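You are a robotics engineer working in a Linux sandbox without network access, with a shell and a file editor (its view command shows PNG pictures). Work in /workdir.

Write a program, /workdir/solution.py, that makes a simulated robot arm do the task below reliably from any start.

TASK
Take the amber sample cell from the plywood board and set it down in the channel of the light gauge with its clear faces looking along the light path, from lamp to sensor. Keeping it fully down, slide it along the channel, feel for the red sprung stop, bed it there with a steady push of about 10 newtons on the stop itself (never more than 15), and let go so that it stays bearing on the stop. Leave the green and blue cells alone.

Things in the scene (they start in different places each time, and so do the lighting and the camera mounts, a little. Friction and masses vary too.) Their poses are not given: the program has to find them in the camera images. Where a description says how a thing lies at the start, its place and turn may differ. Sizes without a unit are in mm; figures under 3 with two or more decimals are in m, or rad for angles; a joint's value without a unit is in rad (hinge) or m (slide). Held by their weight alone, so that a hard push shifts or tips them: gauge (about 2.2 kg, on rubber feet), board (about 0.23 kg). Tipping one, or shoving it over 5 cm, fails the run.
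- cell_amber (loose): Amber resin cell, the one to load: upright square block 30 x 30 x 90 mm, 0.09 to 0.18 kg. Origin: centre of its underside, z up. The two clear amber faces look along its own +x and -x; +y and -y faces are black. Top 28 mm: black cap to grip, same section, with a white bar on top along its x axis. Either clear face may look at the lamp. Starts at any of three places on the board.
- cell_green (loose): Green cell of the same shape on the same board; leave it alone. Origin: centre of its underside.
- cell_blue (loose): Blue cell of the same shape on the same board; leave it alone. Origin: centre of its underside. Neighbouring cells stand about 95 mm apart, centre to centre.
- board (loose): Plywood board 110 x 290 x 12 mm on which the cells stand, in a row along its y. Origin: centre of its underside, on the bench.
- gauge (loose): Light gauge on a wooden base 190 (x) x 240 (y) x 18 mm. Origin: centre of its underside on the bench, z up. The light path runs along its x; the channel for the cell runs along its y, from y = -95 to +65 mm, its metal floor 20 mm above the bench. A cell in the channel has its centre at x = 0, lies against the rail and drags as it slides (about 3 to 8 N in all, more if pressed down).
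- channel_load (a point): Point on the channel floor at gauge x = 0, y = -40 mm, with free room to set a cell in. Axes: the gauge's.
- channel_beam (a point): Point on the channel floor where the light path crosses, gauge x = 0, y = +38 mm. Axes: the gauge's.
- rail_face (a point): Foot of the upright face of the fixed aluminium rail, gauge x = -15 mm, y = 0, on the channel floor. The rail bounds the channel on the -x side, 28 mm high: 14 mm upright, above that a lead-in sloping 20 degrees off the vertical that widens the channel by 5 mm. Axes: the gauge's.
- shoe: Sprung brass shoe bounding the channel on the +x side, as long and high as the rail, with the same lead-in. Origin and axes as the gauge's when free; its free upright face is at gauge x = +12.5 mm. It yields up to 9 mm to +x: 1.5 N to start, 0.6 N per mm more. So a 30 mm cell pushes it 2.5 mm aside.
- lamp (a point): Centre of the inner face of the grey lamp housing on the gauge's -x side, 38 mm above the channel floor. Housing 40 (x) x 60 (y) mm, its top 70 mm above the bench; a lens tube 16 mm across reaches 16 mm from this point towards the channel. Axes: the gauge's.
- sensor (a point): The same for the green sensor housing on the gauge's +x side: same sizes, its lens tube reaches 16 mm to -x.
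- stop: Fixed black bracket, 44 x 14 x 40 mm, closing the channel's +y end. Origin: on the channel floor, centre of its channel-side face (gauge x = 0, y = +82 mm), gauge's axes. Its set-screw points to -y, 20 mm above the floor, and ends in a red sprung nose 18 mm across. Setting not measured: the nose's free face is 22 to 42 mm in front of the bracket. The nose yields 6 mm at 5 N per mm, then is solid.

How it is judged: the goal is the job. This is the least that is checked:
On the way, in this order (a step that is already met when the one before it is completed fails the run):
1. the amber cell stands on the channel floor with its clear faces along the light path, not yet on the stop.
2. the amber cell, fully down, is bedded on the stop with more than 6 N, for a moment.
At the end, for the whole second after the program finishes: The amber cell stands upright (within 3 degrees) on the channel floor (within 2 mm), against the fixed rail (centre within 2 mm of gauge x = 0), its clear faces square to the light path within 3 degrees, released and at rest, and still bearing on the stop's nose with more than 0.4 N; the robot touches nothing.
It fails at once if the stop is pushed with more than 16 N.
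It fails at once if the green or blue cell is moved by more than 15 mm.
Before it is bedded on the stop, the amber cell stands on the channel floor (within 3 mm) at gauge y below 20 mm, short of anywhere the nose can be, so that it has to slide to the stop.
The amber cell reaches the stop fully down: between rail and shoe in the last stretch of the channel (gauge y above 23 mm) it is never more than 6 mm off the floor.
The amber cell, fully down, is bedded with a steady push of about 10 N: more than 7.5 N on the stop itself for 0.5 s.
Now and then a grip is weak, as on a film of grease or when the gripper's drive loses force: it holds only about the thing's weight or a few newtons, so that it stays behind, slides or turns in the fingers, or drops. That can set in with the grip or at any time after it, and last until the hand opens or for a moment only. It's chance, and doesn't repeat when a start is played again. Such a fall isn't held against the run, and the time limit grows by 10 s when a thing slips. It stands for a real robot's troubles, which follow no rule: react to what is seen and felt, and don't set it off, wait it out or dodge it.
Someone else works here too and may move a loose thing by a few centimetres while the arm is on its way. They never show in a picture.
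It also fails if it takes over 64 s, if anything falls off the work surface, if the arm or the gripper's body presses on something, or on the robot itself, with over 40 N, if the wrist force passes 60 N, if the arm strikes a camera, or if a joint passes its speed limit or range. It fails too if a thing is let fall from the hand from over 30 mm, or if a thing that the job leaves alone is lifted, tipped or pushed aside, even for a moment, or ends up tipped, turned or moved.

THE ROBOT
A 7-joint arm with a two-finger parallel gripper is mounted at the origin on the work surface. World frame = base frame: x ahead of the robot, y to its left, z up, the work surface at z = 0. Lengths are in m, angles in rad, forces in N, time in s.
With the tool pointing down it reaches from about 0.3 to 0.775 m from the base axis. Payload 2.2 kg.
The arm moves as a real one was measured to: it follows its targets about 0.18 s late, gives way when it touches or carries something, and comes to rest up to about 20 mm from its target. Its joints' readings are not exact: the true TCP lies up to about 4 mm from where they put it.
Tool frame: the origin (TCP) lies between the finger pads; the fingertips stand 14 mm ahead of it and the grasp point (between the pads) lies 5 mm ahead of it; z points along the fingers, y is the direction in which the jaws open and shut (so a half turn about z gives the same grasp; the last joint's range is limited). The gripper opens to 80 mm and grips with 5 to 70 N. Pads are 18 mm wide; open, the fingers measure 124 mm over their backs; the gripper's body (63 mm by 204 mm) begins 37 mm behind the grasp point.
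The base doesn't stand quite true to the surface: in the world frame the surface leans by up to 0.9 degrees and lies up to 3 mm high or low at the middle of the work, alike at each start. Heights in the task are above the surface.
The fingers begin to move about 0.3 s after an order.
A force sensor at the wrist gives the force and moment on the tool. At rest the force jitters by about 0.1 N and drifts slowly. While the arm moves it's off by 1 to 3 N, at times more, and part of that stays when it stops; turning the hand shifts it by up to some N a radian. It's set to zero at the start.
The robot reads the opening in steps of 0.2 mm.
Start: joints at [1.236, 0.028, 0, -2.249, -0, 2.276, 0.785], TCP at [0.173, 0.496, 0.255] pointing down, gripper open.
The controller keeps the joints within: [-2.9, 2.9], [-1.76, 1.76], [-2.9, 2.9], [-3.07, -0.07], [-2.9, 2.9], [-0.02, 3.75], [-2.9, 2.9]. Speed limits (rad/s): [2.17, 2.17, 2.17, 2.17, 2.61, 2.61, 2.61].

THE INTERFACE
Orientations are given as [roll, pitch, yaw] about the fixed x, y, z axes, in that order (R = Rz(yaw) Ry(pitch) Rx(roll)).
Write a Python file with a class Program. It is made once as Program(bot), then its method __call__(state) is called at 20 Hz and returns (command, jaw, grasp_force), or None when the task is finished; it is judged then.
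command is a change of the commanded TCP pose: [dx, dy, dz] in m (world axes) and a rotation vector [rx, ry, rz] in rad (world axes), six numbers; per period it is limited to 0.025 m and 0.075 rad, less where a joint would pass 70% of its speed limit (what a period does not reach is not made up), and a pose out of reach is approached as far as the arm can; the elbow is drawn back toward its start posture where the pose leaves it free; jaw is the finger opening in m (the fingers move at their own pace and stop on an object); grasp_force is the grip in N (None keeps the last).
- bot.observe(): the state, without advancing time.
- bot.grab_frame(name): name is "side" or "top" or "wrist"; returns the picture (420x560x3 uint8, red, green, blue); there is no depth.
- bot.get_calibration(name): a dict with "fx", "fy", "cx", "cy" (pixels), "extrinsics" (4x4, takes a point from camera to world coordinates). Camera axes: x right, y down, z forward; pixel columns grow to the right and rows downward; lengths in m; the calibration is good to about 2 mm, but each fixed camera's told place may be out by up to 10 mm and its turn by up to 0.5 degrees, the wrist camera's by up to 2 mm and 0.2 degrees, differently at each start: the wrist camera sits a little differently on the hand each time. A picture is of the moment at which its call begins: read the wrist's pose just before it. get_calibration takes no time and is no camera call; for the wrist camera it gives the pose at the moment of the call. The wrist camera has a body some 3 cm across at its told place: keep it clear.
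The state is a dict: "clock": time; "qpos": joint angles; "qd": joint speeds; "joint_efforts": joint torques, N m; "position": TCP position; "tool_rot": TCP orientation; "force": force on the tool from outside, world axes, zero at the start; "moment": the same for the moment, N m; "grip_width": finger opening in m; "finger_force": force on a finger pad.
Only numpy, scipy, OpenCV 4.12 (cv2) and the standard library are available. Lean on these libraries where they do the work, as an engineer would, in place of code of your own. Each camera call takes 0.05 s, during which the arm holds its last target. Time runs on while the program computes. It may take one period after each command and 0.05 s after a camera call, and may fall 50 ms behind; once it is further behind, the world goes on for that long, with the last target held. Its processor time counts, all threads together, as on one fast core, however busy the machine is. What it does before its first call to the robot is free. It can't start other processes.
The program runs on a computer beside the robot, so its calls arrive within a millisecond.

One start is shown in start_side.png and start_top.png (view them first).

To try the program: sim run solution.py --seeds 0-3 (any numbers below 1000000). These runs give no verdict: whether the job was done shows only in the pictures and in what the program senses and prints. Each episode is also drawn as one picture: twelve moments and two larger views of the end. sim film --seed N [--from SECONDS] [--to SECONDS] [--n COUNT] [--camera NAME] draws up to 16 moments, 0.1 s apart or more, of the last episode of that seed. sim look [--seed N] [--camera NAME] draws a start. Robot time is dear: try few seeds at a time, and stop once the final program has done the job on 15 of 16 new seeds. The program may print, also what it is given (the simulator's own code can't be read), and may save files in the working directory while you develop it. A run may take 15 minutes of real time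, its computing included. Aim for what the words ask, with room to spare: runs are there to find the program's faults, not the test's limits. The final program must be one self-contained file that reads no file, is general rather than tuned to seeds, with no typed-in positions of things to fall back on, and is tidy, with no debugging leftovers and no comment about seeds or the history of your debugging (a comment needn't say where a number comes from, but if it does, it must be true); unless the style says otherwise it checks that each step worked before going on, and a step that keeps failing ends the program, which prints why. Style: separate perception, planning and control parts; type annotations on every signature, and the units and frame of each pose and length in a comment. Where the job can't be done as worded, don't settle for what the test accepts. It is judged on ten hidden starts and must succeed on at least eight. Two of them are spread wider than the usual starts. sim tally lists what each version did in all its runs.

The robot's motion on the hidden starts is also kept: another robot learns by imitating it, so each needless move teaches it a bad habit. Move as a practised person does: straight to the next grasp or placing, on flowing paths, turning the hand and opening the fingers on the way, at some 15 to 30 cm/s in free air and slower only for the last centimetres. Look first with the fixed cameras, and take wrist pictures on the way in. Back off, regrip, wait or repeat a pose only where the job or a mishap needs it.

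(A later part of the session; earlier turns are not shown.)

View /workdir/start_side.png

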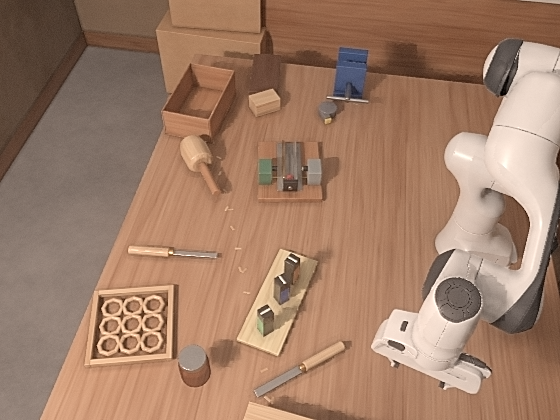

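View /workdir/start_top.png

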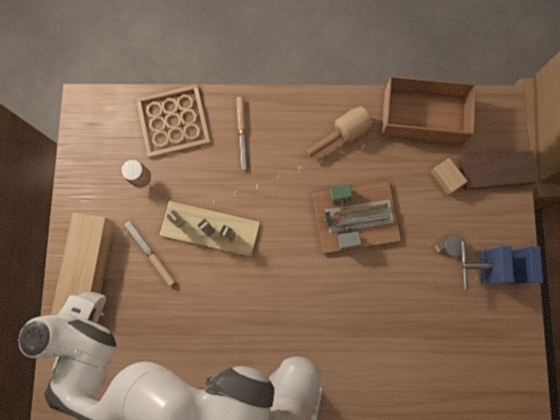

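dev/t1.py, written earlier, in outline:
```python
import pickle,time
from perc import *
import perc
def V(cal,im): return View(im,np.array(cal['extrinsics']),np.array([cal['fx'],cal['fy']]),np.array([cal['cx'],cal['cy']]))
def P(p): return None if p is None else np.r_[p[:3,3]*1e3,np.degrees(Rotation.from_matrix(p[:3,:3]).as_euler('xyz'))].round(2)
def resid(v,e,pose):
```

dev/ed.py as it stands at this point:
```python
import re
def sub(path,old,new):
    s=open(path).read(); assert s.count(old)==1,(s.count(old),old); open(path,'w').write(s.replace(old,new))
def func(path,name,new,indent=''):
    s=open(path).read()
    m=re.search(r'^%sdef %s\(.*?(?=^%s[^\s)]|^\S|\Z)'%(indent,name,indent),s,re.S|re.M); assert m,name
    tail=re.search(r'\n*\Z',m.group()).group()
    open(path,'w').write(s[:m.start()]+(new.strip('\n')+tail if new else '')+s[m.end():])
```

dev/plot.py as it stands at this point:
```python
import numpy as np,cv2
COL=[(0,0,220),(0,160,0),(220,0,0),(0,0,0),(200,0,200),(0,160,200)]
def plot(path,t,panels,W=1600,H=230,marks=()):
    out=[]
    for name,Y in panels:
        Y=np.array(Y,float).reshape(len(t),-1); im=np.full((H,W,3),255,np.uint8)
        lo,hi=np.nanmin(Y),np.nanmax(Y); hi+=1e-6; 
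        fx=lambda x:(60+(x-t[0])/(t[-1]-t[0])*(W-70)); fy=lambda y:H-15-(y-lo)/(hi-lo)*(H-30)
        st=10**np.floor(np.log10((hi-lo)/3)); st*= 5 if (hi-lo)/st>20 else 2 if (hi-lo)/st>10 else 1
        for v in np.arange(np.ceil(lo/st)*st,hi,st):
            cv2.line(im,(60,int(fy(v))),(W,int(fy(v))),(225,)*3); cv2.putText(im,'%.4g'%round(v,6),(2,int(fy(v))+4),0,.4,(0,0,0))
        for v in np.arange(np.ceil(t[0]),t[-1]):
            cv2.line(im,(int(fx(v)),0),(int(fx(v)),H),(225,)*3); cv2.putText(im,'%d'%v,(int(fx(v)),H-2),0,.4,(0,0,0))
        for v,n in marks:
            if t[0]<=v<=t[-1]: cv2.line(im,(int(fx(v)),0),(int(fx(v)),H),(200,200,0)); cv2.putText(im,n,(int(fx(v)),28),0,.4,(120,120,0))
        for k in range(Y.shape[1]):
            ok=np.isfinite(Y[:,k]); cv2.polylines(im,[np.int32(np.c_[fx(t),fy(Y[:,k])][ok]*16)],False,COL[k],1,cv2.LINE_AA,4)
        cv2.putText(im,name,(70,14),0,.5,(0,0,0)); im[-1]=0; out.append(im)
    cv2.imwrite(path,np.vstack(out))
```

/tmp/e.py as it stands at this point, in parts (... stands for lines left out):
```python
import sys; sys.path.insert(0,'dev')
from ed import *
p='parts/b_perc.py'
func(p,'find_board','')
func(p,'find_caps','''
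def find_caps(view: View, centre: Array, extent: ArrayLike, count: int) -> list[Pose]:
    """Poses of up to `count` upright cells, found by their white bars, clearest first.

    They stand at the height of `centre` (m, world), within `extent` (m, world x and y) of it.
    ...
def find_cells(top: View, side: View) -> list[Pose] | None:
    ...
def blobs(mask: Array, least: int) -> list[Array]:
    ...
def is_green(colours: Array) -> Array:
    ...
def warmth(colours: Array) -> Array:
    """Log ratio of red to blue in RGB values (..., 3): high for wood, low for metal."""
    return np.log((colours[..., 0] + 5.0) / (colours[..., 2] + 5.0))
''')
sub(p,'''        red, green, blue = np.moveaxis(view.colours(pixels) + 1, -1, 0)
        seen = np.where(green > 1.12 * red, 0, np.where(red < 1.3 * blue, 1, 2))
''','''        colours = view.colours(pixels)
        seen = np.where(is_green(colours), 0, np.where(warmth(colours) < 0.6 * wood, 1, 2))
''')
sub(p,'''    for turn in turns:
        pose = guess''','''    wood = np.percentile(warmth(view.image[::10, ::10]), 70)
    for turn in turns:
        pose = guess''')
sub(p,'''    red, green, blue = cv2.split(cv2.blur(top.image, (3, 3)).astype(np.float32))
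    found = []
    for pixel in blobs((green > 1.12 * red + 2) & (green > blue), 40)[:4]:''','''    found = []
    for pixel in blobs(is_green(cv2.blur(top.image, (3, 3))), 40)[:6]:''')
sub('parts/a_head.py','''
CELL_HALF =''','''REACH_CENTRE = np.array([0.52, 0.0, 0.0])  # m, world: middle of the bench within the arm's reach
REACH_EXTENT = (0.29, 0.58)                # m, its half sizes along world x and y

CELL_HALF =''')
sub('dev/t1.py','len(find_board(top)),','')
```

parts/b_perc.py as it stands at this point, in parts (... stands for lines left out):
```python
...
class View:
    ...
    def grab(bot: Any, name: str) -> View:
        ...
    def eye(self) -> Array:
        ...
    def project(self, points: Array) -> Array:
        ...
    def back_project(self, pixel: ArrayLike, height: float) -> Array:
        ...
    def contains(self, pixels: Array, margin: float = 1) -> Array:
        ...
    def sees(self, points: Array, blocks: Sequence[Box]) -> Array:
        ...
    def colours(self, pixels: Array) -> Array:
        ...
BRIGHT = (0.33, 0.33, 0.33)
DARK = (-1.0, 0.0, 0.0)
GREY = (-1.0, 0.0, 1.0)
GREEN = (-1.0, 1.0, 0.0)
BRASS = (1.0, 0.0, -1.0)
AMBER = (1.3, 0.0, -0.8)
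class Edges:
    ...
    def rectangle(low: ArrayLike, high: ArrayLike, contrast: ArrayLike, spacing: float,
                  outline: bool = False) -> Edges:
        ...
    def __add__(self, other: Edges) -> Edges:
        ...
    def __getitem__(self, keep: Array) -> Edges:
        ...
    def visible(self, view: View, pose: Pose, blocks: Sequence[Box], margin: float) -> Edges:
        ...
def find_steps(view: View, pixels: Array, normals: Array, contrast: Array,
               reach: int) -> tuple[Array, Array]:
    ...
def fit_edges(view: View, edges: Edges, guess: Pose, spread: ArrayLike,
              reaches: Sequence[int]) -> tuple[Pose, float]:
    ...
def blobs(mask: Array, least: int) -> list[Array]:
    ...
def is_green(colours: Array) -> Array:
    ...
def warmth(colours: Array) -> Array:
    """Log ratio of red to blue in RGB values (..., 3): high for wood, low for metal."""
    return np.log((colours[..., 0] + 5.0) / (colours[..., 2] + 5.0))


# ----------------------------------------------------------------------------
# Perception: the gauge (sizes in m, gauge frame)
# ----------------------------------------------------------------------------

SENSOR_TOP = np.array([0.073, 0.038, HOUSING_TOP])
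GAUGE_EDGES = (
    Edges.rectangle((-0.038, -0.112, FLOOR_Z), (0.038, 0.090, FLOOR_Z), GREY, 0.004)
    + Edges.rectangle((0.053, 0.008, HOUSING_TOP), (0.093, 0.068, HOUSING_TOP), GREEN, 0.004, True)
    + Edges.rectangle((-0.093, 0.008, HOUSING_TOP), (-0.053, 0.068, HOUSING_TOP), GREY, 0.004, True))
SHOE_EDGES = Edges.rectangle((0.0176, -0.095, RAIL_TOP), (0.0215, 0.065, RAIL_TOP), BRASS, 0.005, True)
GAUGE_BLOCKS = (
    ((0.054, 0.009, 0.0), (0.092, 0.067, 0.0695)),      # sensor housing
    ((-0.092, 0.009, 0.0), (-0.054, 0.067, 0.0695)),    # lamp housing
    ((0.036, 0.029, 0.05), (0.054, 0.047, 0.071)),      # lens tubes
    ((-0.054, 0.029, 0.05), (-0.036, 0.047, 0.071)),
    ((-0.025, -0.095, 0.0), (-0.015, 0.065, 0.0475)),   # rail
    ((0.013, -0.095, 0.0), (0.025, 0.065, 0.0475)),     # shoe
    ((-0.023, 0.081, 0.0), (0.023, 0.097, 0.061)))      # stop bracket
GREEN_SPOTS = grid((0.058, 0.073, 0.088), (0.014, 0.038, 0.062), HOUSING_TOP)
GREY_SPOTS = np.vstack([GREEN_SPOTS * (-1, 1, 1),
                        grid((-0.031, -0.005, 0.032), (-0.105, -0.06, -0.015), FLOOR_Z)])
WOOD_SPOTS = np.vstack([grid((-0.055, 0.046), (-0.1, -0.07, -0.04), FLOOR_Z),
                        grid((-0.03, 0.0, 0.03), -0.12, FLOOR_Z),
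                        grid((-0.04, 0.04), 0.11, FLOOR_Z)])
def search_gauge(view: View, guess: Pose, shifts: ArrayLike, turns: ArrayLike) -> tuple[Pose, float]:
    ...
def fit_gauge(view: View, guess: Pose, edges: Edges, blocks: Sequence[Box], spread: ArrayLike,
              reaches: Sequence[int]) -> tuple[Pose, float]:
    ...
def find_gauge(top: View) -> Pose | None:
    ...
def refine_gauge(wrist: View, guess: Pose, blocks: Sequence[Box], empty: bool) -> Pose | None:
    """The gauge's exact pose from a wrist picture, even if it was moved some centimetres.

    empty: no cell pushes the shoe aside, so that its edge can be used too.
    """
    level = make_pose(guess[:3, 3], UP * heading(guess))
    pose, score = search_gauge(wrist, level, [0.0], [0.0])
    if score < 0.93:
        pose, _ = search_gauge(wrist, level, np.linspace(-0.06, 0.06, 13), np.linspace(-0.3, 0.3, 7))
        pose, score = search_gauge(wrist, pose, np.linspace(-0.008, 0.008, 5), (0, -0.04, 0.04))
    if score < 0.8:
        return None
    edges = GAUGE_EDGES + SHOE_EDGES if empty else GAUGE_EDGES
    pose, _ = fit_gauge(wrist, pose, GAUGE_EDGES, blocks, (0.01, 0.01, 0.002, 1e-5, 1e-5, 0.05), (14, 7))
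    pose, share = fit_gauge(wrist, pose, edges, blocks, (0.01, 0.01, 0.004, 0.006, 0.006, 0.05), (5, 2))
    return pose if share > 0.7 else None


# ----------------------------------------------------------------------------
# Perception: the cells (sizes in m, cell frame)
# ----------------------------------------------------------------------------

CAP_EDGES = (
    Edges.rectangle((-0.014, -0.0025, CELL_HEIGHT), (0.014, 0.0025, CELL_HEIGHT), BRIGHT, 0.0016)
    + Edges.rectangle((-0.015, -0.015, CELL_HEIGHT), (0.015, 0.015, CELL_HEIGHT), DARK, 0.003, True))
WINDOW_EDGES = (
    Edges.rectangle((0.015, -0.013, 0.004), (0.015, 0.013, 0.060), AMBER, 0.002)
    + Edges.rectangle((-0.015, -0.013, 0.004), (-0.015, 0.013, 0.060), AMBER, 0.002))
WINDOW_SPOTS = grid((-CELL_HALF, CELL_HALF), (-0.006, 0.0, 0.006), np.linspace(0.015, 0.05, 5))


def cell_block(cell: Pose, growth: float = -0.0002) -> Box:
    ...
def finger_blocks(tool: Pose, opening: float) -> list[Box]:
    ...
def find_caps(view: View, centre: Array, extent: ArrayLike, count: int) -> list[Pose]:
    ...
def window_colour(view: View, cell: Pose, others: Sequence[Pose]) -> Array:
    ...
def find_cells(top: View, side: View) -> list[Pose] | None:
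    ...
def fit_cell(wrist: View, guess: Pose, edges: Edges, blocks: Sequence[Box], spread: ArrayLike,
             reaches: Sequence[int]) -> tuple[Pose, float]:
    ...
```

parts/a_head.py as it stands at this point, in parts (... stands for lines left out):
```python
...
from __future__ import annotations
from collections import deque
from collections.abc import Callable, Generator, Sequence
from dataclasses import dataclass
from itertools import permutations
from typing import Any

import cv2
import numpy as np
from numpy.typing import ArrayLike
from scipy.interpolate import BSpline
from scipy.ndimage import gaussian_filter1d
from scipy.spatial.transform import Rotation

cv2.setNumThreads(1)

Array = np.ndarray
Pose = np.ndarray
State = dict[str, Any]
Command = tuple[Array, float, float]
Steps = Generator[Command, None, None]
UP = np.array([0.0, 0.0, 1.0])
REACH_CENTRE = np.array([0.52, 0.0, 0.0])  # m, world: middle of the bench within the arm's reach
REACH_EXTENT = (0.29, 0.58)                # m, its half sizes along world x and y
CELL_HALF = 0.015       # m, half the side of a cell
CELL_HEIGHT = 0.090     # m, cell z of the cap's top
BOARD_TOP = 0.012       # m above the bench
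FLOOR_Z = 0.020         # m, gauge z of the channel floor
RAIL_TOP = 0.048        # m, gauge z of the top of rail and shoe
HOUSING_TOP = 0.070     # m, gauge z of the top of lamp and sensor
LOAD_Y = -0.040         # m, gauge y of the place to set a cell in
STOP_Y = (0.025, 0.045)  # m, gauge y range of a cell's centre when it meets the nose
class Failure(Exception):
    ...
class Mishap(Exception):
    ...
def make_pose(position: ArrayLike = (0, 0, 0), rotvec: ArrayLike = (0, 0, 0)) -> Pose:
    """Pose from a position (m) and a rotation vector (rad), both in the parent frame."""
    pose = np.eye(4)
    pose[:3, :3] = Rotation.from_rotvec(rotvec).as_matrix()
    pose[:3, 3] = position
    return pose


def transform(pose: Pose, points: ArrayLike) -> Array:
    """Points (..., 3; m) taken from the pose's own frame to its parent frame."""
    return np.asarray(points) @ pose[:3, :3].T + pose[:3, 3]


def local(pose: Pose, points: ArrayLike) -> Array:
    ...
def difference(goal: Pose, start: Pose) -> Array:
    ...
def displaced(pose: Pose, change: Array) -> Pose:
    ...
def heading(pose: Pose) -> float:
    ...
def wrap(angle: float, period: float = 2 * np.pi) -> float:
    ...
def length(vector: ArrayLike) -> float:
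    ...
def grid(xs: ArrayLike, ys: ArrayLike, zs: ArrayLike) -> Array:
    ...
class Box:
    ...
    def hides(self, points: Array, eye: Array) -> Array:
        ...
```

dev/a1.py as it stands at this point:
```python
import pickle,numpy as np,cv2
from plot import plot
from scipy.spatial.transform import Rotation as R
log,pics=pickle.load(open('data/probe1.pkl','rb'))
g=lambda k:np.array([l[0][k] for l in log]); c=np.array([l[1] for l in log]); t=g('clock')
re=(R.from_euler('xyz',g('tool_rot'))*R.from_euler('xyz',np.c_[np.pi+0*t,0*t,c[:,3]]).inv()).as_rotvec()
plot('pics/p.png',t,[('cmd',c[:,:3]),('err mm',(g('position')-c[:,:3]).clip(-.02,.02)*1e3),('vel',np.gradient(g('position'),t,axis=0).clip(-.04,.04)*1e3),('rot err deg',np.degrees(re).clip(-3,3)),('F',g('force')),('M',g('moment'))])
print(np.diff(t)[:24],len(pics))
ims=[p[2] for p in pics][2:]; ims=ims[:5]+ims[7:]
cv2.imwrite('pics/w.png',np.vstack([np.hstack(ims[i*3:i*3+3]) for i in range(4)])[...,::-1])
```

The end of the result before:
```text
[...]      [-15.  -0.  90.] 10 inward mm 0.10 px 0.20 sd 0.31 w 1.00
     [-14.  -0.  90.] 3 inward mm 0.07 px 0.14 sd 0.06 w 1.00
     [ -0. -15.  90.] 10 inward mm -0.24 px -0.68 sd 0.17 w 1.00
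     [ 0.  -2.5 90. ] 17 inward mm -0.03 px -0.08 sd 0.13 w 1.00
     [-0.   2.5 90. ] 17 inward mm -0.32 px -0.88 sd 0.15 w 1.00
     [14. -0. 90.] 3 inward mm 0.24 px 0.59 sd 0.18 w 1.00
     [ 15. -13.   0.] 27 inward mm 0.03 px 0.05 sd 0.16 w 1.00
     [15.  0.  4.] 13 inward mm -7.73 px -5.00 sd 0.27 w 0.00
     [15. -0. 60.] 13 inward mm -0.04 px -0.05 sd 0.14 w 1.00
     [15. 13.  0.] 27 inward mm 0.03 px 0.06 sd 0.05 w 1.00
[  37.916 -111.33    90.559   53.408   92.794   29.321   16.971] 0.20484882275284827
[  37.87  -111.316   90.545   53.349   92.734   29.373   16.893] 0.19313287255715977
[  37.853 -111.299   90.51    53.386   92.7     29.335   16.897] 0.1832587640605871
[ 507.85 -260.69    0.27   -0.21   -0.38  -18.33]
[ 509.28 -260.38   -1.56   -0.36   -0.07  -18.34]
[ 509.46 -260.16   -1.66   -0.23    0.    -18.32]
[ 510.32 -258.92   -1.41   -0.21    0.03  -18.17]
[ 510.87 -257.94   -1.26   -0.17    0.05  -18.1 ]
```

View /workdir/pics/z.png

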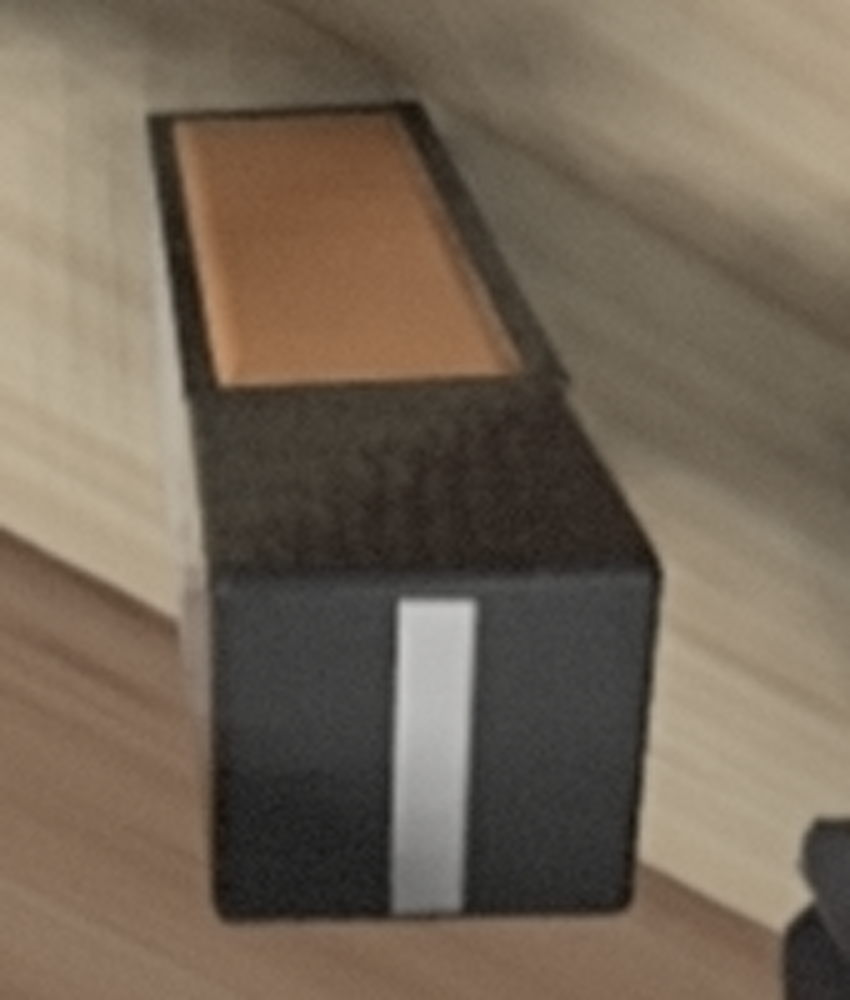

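```bash
cd /workdir; cat > dev/t4.py <<'E'
from t1 import *
from scipy.optimize import least_squares
log,pics=pickle.load(open('data/probe1.pkl','rb')); v=V(*pics[6][1:])
z=lambda a:(np.array(a,float)+.5)/5-.5+(270,170)
uv=z([(212,577),(663,563),(637,913),(214,923),(147,114),(419,99)]); X=np.array([(15,15,90),(15,-15,90),(-15,-15,90),(-15,15,90),(15,15,0),(15,-15,0)])*1e-3
s=least_squares(lambda x:(v.project(transform(make_pose(x[:3],x[3:]),X))-uv).ravel(),[.58,.17,.01,0,0,.57]); p=make_pose(s.x[:3],s.x[3:]); print(P(p),s.fun)
for u,ax,val in [(q,0,.015) for q in z([(175,124),(401,113),(524,372),(218,386),(570,380)])]+[(q,2,.0903) for q in z([(398,601),(476,598),(465,912),(391,914)])]:
    e=local(p,v.eye); d=local(p,v.back_project(u,0))-e; print((e+d*(val-e[ax])/d[ax])*1e3)
E
python3 dev/t4.py
```

```text
[586.6  171.46  13.74  -0.71  -0.58  33.88] [-0.422  0.2    0.565 -0.343 -0.783 -0.133  0.53   0.264  0.06  -0.189  0.087  0.234]
[15.    12.161  3.858]
[ 15.    -12.341   3.746]
[ 15.    -11.879  63.275]
[15.    12.315 63.512]
[ 15.    -15.079  64.884]
[12.839  2.549 90.3  ]
[12.855 -2.606 90.3  ]
[-14.224  -2.871  90.3  ]
[-14.211   2.437  90.3  ]
```

```bash
cd /workdir; cat > /tmp/e.py <<'E'
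import sys; sys.path.insert(0,'dev')
from ed import *
p='parts/b_perc.py'
sub(p,'(-0.038, -0.112, FLOOR_Z), (0.038, 0.090, FLOOR_Z)','(-0.038, -0.1115, FLOOR_Z), (0.038, 0.0907, FLOOR_Z)')
sub(p,'(0.053, 0.008, HOUSING_TOP), (0.093, 0.068, HOUSING_TOP)','(0.0535, 0.0086, 0.069), (0.0929, 0.0674, 0.069)')
sub(p,'(-0.093, 0.008, HOUSING_TOP), (-0.053, 0.068, HOUSING_TOP)','(-0.0929, 0.0086, 0.069), (-0.0535, 0.0674, 0.069)')
sub(p,'(0.0176, -0.095, RAIL_TOP), (0.0215,','(0.017, -0.095, RAIL_TOP), (0.021,')
sub(p,'(0.092, 0.067, 0.0695)','(0.092, 0.067, 0.0685)');sub(p,'(-0.054, 0.067, 0.0695)','(-0.054, 0.067, 0.0685)')
sub(p,'(-0.014, -0.0025, CELL_HEIGHT), (0.014, 0.0025, CELL_HEIGHT)','(-0.0135, -0.0026, 0.091), (0.0135, 0.0026, 0.091)')
sub(p,'(0.015, -0.013, 0.004), (0.015, 0.013, 0.060)','(0.015, -0.0121, 0.003), (0.015, 0.0121, 0.0625)')
sub(p,'(-0.015, -0.013, 0.004), (-0.015, 0.013, 0.060)','(-0.015, -0.0121, 0.003), (-0.015, 0.0121, 0.0625)')
open(p,'a').write('''def refine_cells(wrist: View, near: Array, blocks: Sequence[Box]) -> list[tuple[Pose, Array]]:
    """Exact pose and colour evidence of each upright cell standing around `near` (m, world)."""
    fits = [fit_cell(wrist, cap, CAP_EDGES, blocks, (0.005, 0.005, 0.003, 1e-5, 1e-5, 0.2), (6, 3, 2))
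            for cap in find_caps(wrist, near, (0.2, 0.2), 4)]
    cells = [cell for cell, share in fits if share > 0.7]
    return [(cell, window_colour(wrist, cell, cells)) for cell in cells]


class Scene:
    """What is known about the things, kept up to date from the cameras."""

    def __init__(self, bot: Any) -> None:
        self.bot = bot
        self.gauge: Pose = np.eye(4)
        self.cell: Pose = np.eye(4)      # the amber cell, where it was last seen
        self.others: list[Pose] = []     # the green and blue cells
        self.grip: Pose = np.eye(4)      # the held cell, in the tool frame
        self.cell_seen = -np.inf         # s, when the wrist camera last showed the amber cell
        self.gauge_seen = -np.inf        # s, the same for the gauge

    def survey(self) -> None:
        """Find the gauge and the cells with the fixed cameras."""
        for _ in range(3):
            top, side = View.grab(self.bot, "top"), View.grab(self.bot, "side")
            gauge, cells = find_gauge(top), find_cells(top, side)
            if gauge is not None and cells is not None:
                self.gauge, self.cell, self.others = gauge, cells[0], cells[1:]
                return
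        raise Failure(f"the fixed cameras do not show the {'gauge' if gauge is None else 'three cells'}")

    def wrist_view(self) -> tuple[View, Pose, list[Box], float]:
        """A wrist picture, with the tool's pose, the fingers and the time (s) at that moment."""
        state = self.bot.observe()
        tool = tool_pose(state)
        return View.grab(self.bot, "wrist"), tool, finger_blocks(tool, state["grip_width"]), state["clock"]

    def watch_cells(self) -> None:
        """Update the standing cells from a wrist picture."""
        wrist, _, fingers, now = self.wrist_view()
        found = refine_cells(wrist, self.cell[:3, 3], fingers)
        found.sort(key=lambda seen: (seen[1][0] < 0.3, length(seen[0][:3, 3] - self.cell[:3, 3])))
        if found:
            cell, colour = found[0]
            nearest = min(length(cell[:3, 3] - other[:3, 3]) for other in self.others)
            if colour[0] >= 0.3:
                cell, share = fit_cell(wrist, cell, CAP_EDGES + WINDOW_EDGES, fingers,
                                       (0.005, 0.005, 0.003, 0.002, 0.002, 0.1), (4, 2))
                self.cell, found = cell, found[1:]
                self.cell_seen = now if share > 0.6 else self.cell_seen
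            elif colour.max() < 0.3 and length(cell[:3, 3] - self.cell[:3, 3]) < min(nearest, 0.06):
                self.cell, found = cell, found[1:]
        for cell, _ in found:
            gaps = [length(cell[:3, 3] - other[:3, 3]) for other in self.others]
            if min(gaps) < 0.06:
                self.others[int(np.argmin(gaps))] = cell

    def watch_load(self, empty: bool) -> bool:
        """Update the held cell and the gauge from a wrist picture; say if the cell showed."""
        wrist, tool, fingers, now = self.wrist_view()
        cell, share = fit_cell(wrist, tool @ self.grip, WINDOW_EDGES, fingers,
                               (0.004, 0.002, 0.004, 3e-4, 0.02, 3e-4), (12, 5, 2))
        if share > 0.6:
            self.cell, self.grip, self.cell_seen = cell, np.linalg.inv(tool) @ cell, now
        if length(tool[:2, 3] - self.gauge[:2, 3]) < 0.16:
            gauge = refine_gauge(wrist, self.gauge, [*fingers, cell_block(tool @ self.grip, 0.002)], empty)
            if gauge is not None:
                self.gauge, self.gauge_seen = gauge, now
        return share > 0.6


''')
sub('parts/a_head.py','def transform(','''def tool_pose(state: State) -> Pose:
    """The tool's pose as the robot reads it."""
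    return make_pose(state["position"], Rotation.from_euler("xyz", state["tool_rot"]).as_rotvec())


def transform(''')
sub('parts/a_head.py','from scipy.interpolate import BSpline\n','')
E
python3 /tmp/e.py
cat > parts/c_plan.py <<'E'
# ----------------------------------------------------------------------------
# Planning
# ----------------------------------------------------------------------------

GRASP = make_pose((0, 0, 0.079), (np.pi, 0, 0))  # the tool on the cap, in the cell frame
HALF_TURN = make_pose(rotvec=UP * np.pi)
HOVER = 0.034         # m above the grasp, where the fingertips just clear the cap
CARRY_Z = 0.130       # m, world z of the carried cell's foot: above the other cells
ENTRY = np.array([-0.0008, LOAD_Y, RAIL_TOP + 0.008])  # m, gauge frame: foot over the lead-in


def raised(pose: Pose, height: float) -> Pose:
    """The pose moved up by `height` (m, world z)."""
    return make_pose(UP * height) @ pose


def wrist_angle(tool: Pose) -> float:
    """Roughly the last joint's angle (rad) for a downward tool pose."""
    return wrap(np.arctan2(tool[1, 3], tool[0, 3]) - heading(tool) + np.pi / 4)


def nearest_twin(pose: Pose, wanted: Pose) -> Pose:
    """The pose or its half turn about its own z, whichever is turned more like `wanted`."""
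    return pose if pose[:3, 1] @ wanted[:3, 1] >= 0 else pose @ HALF_TURN


def plan_turns(tool: Pose, cell: Pose, gauge: Pose) -> tuple[Pose, Pose]:
    """The tool's poses at the cell and in the channel that need the least turning of the hand.

    The jaws close on the black faces, so that a pad, not friction, carries the push on the stop.
    """
    def cost(poses: tuple[Pose, Pose]) -> float:
        angles = np.array([wrist_angle(pose) for pose in (tool, *poses)])
        return np.abs(np.diff(angles)).sum() + 10 * (abs(angles[1]) > 2.6) + 5 * (abs(angles[2]) > 1.6)

    grasp, place = cell @ GRASP, gauge @ make_pose(ENTRY) @ GRASP
    return min(((a, b) for a in (grasp, grasp @ HALF_TURN) for b in (place, place @ HALF_TURN)), key=cost)


def plan_opening(grasp: Pose, others: Sequence[Pose]) -> float:
    """The widest useful opening (m) at which the fingers' backs clear the other cells."""
    ticks = np.linspace(-CELL_HALF, CELL_HALF, 16)
    points = local(grasp, np.vstack([transform(other, grid(ticks, ticks, CELL_HEIGHT)) for other in others]))
    room = np.abs(points[np.abs(points[:, 0]) < 0.014, 1]).min(initial=1.0)
    return min(2 * (room - 0.023), 0.056)


class Path:
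    """A tool path through corner points (m, world), rounded off, with the hand turning on the way."""

    def __init__(self, start: Pose, corners: Sequence[Array], end: Pose, straight: tuple[float, float]) -> None:
        """straight: stretches (m) at the start and at the end in which the hand does not turn."""
        points = np.array([start[:3, 3], *corners, end[:3, 3]])
        knots = np.append(0, np.cumsum(np.linalg.norm(np.diff(points, axis=0), axis=1) + 1e-6))
        self.start, self.end, self.length = start, end, knots[-1]
        self.stations = np.linspace(0, self.length, 300)  # m along the unrounded path
        line = np.column_stack([np.interp(self.stations, knots, axis) for axis in points.T])
        line = np.pad(line, ((299, 299), (0, 0)), "reflect", reflect_type="odd")
        self.points = gaussian_filter1d(line, min(0.022 / self.stations[1], 60), axis=0)[299:-299]
        self.turning = (min(straight[0], 0.4 * self.length), max(self.length - straight[1], 0.6 * self.length))
        swing = wrap(np.arctan2(end[1, 3], end[0, 3]) - np.arctan2(start[1, 3], start[0, 3]))
        self.spin = swing + wrist_angle(start) - wrist_angle(end)  # rad about world z
        self.tilt = difference(make_pose(rotvec=-UP * self.spin) @ end, start)[3:]

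    def pose(self, station: float) -> Pose:
        """The tool's pose at a distance (m) along the path."""
        share = np.interp(station, self.turning, (0, 1))
        pose = make_pose(rotvec=UP * self.spin * share) @ make_pose(rotvec=self.tilt * share) @ self.start
        pose[:3, 3] = [np.interp(station, self.stations, axis) for axis in self.points.T]
        return pose

    def top_speed(self) -> float:
        """The cruising speed (m/s) that leaves the hand time to turn."""
        angle = np.hypot(self.spin, length(self.tilt)) + 1e-6
        return min(0.27, 1.1 * (self.turning[1] - self.turning[0]) / angle)


E
cat > parts/d_ctrl.py <<'E'
# ----------------------------------------------------------------------------
# Control
# ----------------------------------------------------------------------------

PERIOD = 0.05        # s
LAG = 0.22           # s, from a command to the reading that shows it
LOOK_EVERY = 0.29    # s, between wrist pictures
ACCELERATION = 0.6   # m/s^2
BRAKING = 0.35       # m/s^2
GRIP_FORCE = 70.0    # N


def limited(change: Array, shift: float, turn: float) -> Array:
    """A pose change with its shift cut to `shift` (m) and its rotation to `turn` (rad)."""
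    return np.concatenate([part * min(1.0, most / (length(part) + 1e-12))
                           for part, most in ((change[:3], shift), (change[3:], turn))])


class Arm:
    """Makes the compliant, lagging arm follow poses in free air and forces in contact."""

    def __init__(self, bot: Any) -> None:
        self.bot = bot
        self.state: State = bot.observe()
        self.tool = tool_pose(self.state)    # measured pose
        self.wanted = self.tool.copy()       # where the tool should be
        self.target = self.tool.copy()       # what the robot was told
        self.trim = np.zeros(6)              # m, rad, world axes: from wanted to target
        self.jaw = 0.08                      # m
        self.zero = np.zeros(3)              # N, world axes: the force reading without contact
        self.speed = 0.0                     # m/s at the end of the last move
        self.dt = PERIOD
        self.looked = -np.inf
        self.wishes: deque[tuple[float, Pose]] = deque(maxlen=12)
        self.recent: deque[State] = deque([self.state], maxlen=12)

    def sense(self, state: State) -> None:
        """Take in the robot's state at the start of a period."""
        self.dt = float(np.clip(state["clock"] - self.now, PERIOD, 2 * PERIOD))
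        self.state, self.tool = state, tool_pose(state)
        self.recent.append(state)

    @property
    def now(self) -> float:
        """The time (s) of the latest state."""
        return self.state["clock"]

    def force(self, periods: int = 2) -> Array:
        """Contact force on the tool (N, world axes), averaged over the last periods."""
        return np.mean([state["force"] for state in list(self.recent)[-periods:]], axis=0) - self.zero

    def velocity(self) -> Array:
        """The tool's velocity (m/s, world axes)."""
        before = list(self.recent)[-3:][0]
        return (self.state["position"] - before["position"]) / max(self.now - before["clock"], PERIOD)

    def tare(self) -> None:
        """Take the present force reading as no contact."""
        self.zero = self.zero + self.force(5)

    def look_due(self) -> bool:
        """Whether it is time for another wrist picture."""
        due = self.now - self.looked > LOOK_EVERY
        self.looked = self.now if due else self.looked
        return due

    def send(self, target: Pose) -> Command:
        """The command that moves the robot's target towards a pose, within the joints' speeds."""
        change = limited(difference(target, self.target), 0.019, 0.068)
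        sweep = abs(wrap(wrist_angle(displaced(self.target, change)) - wrist_angle(self.target)))
        change *= min(1.0, 0.085 / (sweep + 1e-9))
        self.target = displaced(self.target, change)
        return change, self.jaw, GRIP_FORCE

    def track(self, wanted: Pose) -> Command:
        """Follow a pose, trimming away the arm's sag and friction."""
        self.wanted = wanted
        self.wishes.append((self.now, wanted))
        times = [time for time, _ in self.wishes]
        errors = np.array([difference(pose, self.tool) for _, pose in self.wishes])
        error = np.array([np.interp(self.now - LAG, times, column) for column in errors.T])
        gain = np.interp(length(self.velocity()), (0.1, 0.25), (3.0, 1.0))
        self.trim = limited(self.trim + gain * self.dt * limited(error, 0.005, 0.02), 0.03, 0.1)
        return self.send(displaced(wanted, self.trim))

    def comply(self, velocity: Array, attitude: Pose, pivot: Array) -> Command:
        """Drive a pivot (m, world) at a velocity (m/s, world), keeping the tool turned as `attitude`."""
        turn = 2.5 * limited(difference(attitude, self.tool), 0, 0.03)[3:]
        shift = velocity + np.cross(turn, self.tool[:3, 3] - pivot)
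        command = self.send(displaced(self.target, np.concatenate([shift, turn]) * self.dt))
        self.wanted, self.trim = self.tool, difference(self.target, self.tool)
        self.wishes.clear()
        return command

    def follow(self, path: Path, goal: Callable[[], Pose], ready: Callable[[], bool], end_speed: float) -> Steps:
        """Run along a path, bending it to end at `goal()`, which is asked anew in each period.

        The arm passes the end at `end_speed` (m/s) if `ready()`, and otherwise waits there for it.
        """
        station, bend, waited, speed = 0.0, np.zeros(6), 0.0, self.speed
        while True:
            miss = difference(goal(), path.end) - bend
            bend += limited(miss * 6 * self.dt, 0.12 * self.dt, 0.6 * self.dt)
            go_on = ready()
            last = end_speed if go_on else 0.0
            speed = min(speed + ACCELERATION * self.dt, path.top_speed(),
                        np.sqrt(last ** 2 + 2 * BRAKING * (path.length - station)))
            station = min(station + speed * self.dt, path.length)
            yield self.track(displaced(path.pose(station), bend * min(1.0, 2 * station / path.length)))
            if station >= path.length:
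                if go_on:
                    self.speed = min(speed, last)
                    return
                waited += self.dt
                if waited > 3.0:
                    raise Mishap("could not line the hand up")

    def offset(self, goal: Pose) -> Array:
        """How far the tool is from a pose: shift (m) and turn (rad) in that pose's axes."""
        return np.abs(difference(goal, self.tool).reshape(2, 3) @ goal[:3, :3]).ravel()


E
cat > parts/e_task.py <<'E'
# ----------------------------------------------------------------------------
# The job
# ----------------------------------------------------------------------------

class Program:
    """Runs the job, one command per call."""

    def __init__(self, bot: Any) -> None:
        self.scene, self.arm = Scene(bot), Arm(bot)
        self.place: Pose = np.eye(4)  # planned pose of the tool over the channel
        self.steps = self.job()

    def __call__(self, state: State) -> Command | None:
        self.arm.sense(state)
        try:
            return next(self.steps, None)
        except (Failure, Mishap) as failure:
            print(f"Stopped: {failure}")
            return None

    def job(self) -> Steps:
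        self.scene.survey()
        yield from self.pick()
        yield from self.carry()
        yield from self.set_down()
        drag = yield from self.slide()
        yield from self.bed(drag)
        yield from self.ease_off()
        yield from self.let_go()

    def pick(self) -> Steps:
        arm, scene = self.arm, self.scene
        planned, self.place = plan_turns(arm.wanted, scene.cell, scene.gauge)

        def hover() -> Pose:
            if length(arm.tool[:2, 3] - scene.cell[:2, 3]) < 0.2 and arm.look_due():
                scene.watch_cells()
            grasp = nearest_twin(scene.cell @ GRASP, planned)
            arm.jaw = max(plan_opening(grasp, scene.others), 0.039)
            return raised(grasp, HOVER)

        def lined_up() -> bool:
            offset = arm.offset(nearest_twin(scene.cell @ GRASP, planned))
            slack = (arm.jaw / 2 - CELL_HALF) / 3
            return arm.now - scene.cell_seen < 0.7 and offset[0] < 0.005 and offset[1] < slack and offset[5] < 0.06

        path = Path(arm.wanted, [raised(planned, HOVER + 0.055)[:3, 3]], raised(planned, HOVER), (0.0, 0.05))
        yield from arm.follow(path, hover, lined_up, 0.06)
        arm.tare()
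        grasp = nearest_twin(scene.cell @ GRASP, planned)

        def guarded() -> Pose:
            if arm.force()[2] > 7:
                raise Mishap("a finger met something on the way down")
            return grasp

        yield from arm.follow(Path(arm.wanted, [], grasp, (0, 0)), guarded, lambda: True, 0.0)
        arm.jaw, began = 0.0, arm.now
        while arm.now - began < 0.4 or abs(arm.recent[-3]["grip_width"] - arm.state["grip_width"]) > 0.0003:
            yield arm.track(grasp)
        scene.grip = nearest_twin(np.linalg.inv(GRASP), np.linalg.inv(arm.tool) @ scene.cell)

    def carry(self) -> Steps:
        arm, scene = self.arm, self.scene

        def entry() -> Pose:
            cell = nearest_twin(scene.gauge @ make_pose(ENTRY), self.place @ scene.grip)
            return cell @ np.linalg.inv(scene.grip)

        def watched() -> Pose:
            if arm.look_due():
                scene.watch_load(True)
            return entry()

        def lined_up() -> bool:
            miss = np.abs(self.foot() - ENTRY)
            return (arm.now - scene.gauge_seen < 0.7 and miss[0] < 0.0015 and miss[1] < 0.01
                    and arm.offset(entry())[3:].max() < 0.025)

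        start, end = arm.wanted, entry()
        corners = [np.append(pose[:2, 3], CARRY_Z + GRASP[2, 3]) for pose in (start, end)]
        yield from arm.follow(Path(start, corners, end, (0.08, 0.06)), watched, lined_up, 0.04)

    def foot(self) -> Array:
        return local(self.scene.gauge, (self.arm.tool @ self.scene.grip)[:3, 3])

    def load(self, periods: int = 2) -> Array:
        return -self.arm.force(periods) @ self.scene.gauge[:3, :3]

    def drive(self, velocity: ArrayLike) -> Command:
        cell, gauge = self.arm.tool @ self.scene.grip, self.scene.gauge
        attitude = nearest_twin(gauge, cell) @ np.linalg.inv(self.scene.grip)
        return self.arm.comply(gauge[:3, :3] @ velocity, attitude, cell[:3, 3])

    def set_down(self) -> Steps:
        arm = self.arm
        while True:
            foot = self.foot()
            height = foot[2] - FLOOR_Z
            if foot[2] > RAIL_TOP + 0.001:
                arm.tare()
            load = self.load()
            if height < 0.004 and -load[2] > 5 and arm.velocity()[2] > -0.004:
                return
            if -load[2] > 18:
                raise Mishap("jam")
            across = 2.5 * (ENTRY[0] - foot[0]) * (height > 0.02) - 0.002 * load[0]
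            yield self.drive((across, 0, -np.interp(height, (0.004, 0.02), (0.015, 0.035))))

    def push(self, speed: float, down: float = 2.0) -> Command:
        load = self.load()
        return self.drive((-0.0015 * (load[0] + 0.5), speed, -0.002 * (load[2] + down)))

    def slide(self) -> Generator[Command, None, float]:
        trail = []
        while True:
            y, push = self.foot()[1], self.load()[1]
            trail.append((y, push))
            behind = [force for place, force in trail if y - 0.012 < place < y - 0.003]
            if y > STOP_Y[0] - 0.005 and push > np.median(behind) + 3:
                return float(np.median(behind))
            if push > 18: raise Mishap("stuck")
            yield self.push(np.interp(y, (STOP_Y[0] - 0.025, STOP_Y[0] - 0.01), (0.04, 0.012)))

    def bed(self, drag: float) -> Steps:
        print("drag", drag)
        held = 0.0
        while held < 1.2:
            miss = drag + 10.3 - self.load()[1]
            held += self.arm.dt * (abs(miss) < 1.2)
            yield self.push(np.clip(0.002 * miss, -0.01, 0.01))

    def ease_off(self) -> Steps:
        while self.load()[1] > 0.7:
            yield self.push(-np.clip(0.003 * self.load()[1], 0.005, 0.02), 1.0)

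    def let_go(self) -> Steps:
        arm = self.arm
        arm.jaw = 0.056
        while arm.state["grip_width"] < 0.042:
            yield arm.send(arm.target)
        end = raised(arm.wanted, 0.06)
        arm.speed = 0
        yield from arm.follow(Path(arm.wanted, [], end, (0, 0)), lambda: end, lambda: arm.offset(end)[2] < 0.01, 0.0)
E
cat > dev/logged.py <<'E'
import sys,pickle,numpy as np,traceback,types
S=types.ModuleType('sol'); sys.modules['sol']=S
exec(compile(open('/workdir/solution.py').read(),'solution.py','exec'),S.__dict__)
class Bot:
    def __init__(s,b): s.b=b; s.pics=[]; s.phase=''; s.observe=b.observe; s.get_calibration=b.get_calibration
    def grab_frame(s,n):
        st,c=s.b.observe(),s.b.get_calibration(n); im=s.b.grab_frame(n); s.pics.append((st,c,im,n,s.phase)); return im
class Program(S.Program):
    EXTRA=('slide','bed','ease_off','let_go')
    def __init__(s,bot):
        s.b=Bot(bot); super().__init__(s.b); s.log=[]; s.key='%.5f'%bot.get_calibration('top')['extrinsics'][0][3]; print('key',s.key)
        s.f=open('/workdir/data/r_%s.pkl'%s.key,'wb')
    def __call__(s,st):
        try: c=super().__call__(st)
        except Exception: traceback.print_exc(file=sys.stdout); c=None
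        g=s.steps; names=[]
        while g is not None and getattr(g,'gi_frame',None): names.append(g.__name__); g=g.gi_yieldfrom
        s.b.phase='/'.join(n for n in names[1:] if n not in('attempt',))
        if set(names)&set(s.EXTRA) and st['clock']-s.b.pics[-1][0]['clock']>.44: s.b.grab_frame('wrist')
        a,sc=s.arm,s.scene
        pickle.dump((dict(st=st,phase=s.b.phase,wanted=a.wanted,target=a.target,zero=a.zero,gauge=sc.gauge,cell=sc.cell,grip=sc.grip,others=list(sc.others),jaw=a.jaw),s.b.pics[len(s.log):]),s.f); s.f.flush(); s.log=list(s.b.pics)
        return c
E
cat > dev/run.sh <<'E'
#!/bin/bash
cd /workdir; cat parts/*.py > solution.py
sim run ${2:-dev/logged.py} --seeds $1 > /tmp/out.txt 2>&1
awk '/^seed [0-9]+:/{s=$2; sub(":","",s)} /^ +key/{print s,$2}' /tmp/out.txt | while read s k; do mv data/r_$k.pkl data/run_$s.pkl; done
grep -v -E '^ +key|printed:' /tmp/out.txt | sed 's/(forces smoothed.*limit)//'
E
chmod +x dev/run.sh
cat > dev/an.py <<'E'
import sys,pickle; sys.path.insert(0,'/workdir')
from solution import *
from plot import plot
np.set_printoptions(precision=2,suppress=True,linewidth=200)
def V(cal,im): return View(im,np.array(cal['extrinsics']),np.array([cal['fx'],cal['fy']]),np.array([cal['cx'],cal['cy']]))
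def P(p): return None if p is None else np.r_[p[:3,3]*1e3,np.degrees(Rotation.from_matrix(p[:3,:3]).as_euler('xyz'))].round(2)
def load(seed):
    L,pics=[],[]
    with open(f'/workdir/data/run_{seed}.pkl','rb') as f:
        while 1:
            try: a,b=pickle.load(f)
            except Exception: break
            L.append(a); pics+=b
    return L,pics
def sheet(pics,path='pics/w.png',n=12,scale=.75):
    idx=np.unique(np.linspace(0,len(pics)-1,n).round().astype(int)); ims=[]
    for i in idx:
        im=cv2.resize(pics[i][2],None,fx=scale,fy=scale,interpolation=cv2.INTER_AREA); cv2.putText(im,'%.2f %s'%(pics[i][0]['clock'],pics[i][4]),(4,16),0,.55,(255,255,0),2); ims.append(im)
    while len(ims)%4: ims.append(0*ims[0])
    cv2.imwrite(path,np.vstack([np.hstack(ims[i:i+4]) for i in range(0,len(ims),4)])[...,::-1])
if __name__=='__main__':
    L,pics=load(sys.argv[1]); t0,t1=(map(float,sys.argv[2:4]) if len(sys.argv)>2 else (0,99))
    L=[l for l in L if t0<=l['st']['clock']<=t1]; g=lambda k:np.array([l['st'][k] for l in L]); t=g('clock')
    marks=[(l['st']['clock'],l['phase']) for l,m in zip(L[1:],L) if l['phase']!=m['phase']]
    rel=[nearest_twin(np.linalg.inv(l['gauge'])@tool_pose(l['st'])@l['grip'],np.eye(4)) for l in L]; rp=np.array([P(r) for r in rel])
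    near=np.where((abs(rp[:,0])<10)&(rp[:,2]<90),1,np.nan)[:,None]
    plot('pics/p.png',t,[('vel mm/s',np.gradient(g('position'),t,axis=0)*1e3),('trim',[difference(l['target'],l['wanted'])[:3]*1e3 for l in L]),('foot x, y/10, z-20',(near*np.c_[rp[:,0],rp[:,1]/10,rp[:,2]-20]).clip(-6,6)),('cell rot',(near*rp[:,3:]).clip(-4,4)),
      ('load',[-(l['st']['force']-l['zero'])@l['gauge'][:3,:3] for l in L]),('width, finger N',np.c_[g('grip_width')*1e3,g('finger_force')])],marks=marks)
    sheet([p for p in pics if t0<=p[0]['clock']<=t1])
E
dev/run.sh 0; python3 dev/an.py 0
```

View /workdir/pics/p.png

View /workdir/pics/w.png

```text
seed 0: ran (22.3 s)
  peaks : {'wrist_N': 14.9, 'joint_speed': 0.26}
    drag 5.540569924907544
seed 0 drawn, picture: /workdir/pics/film_28_0.png
1 run
```

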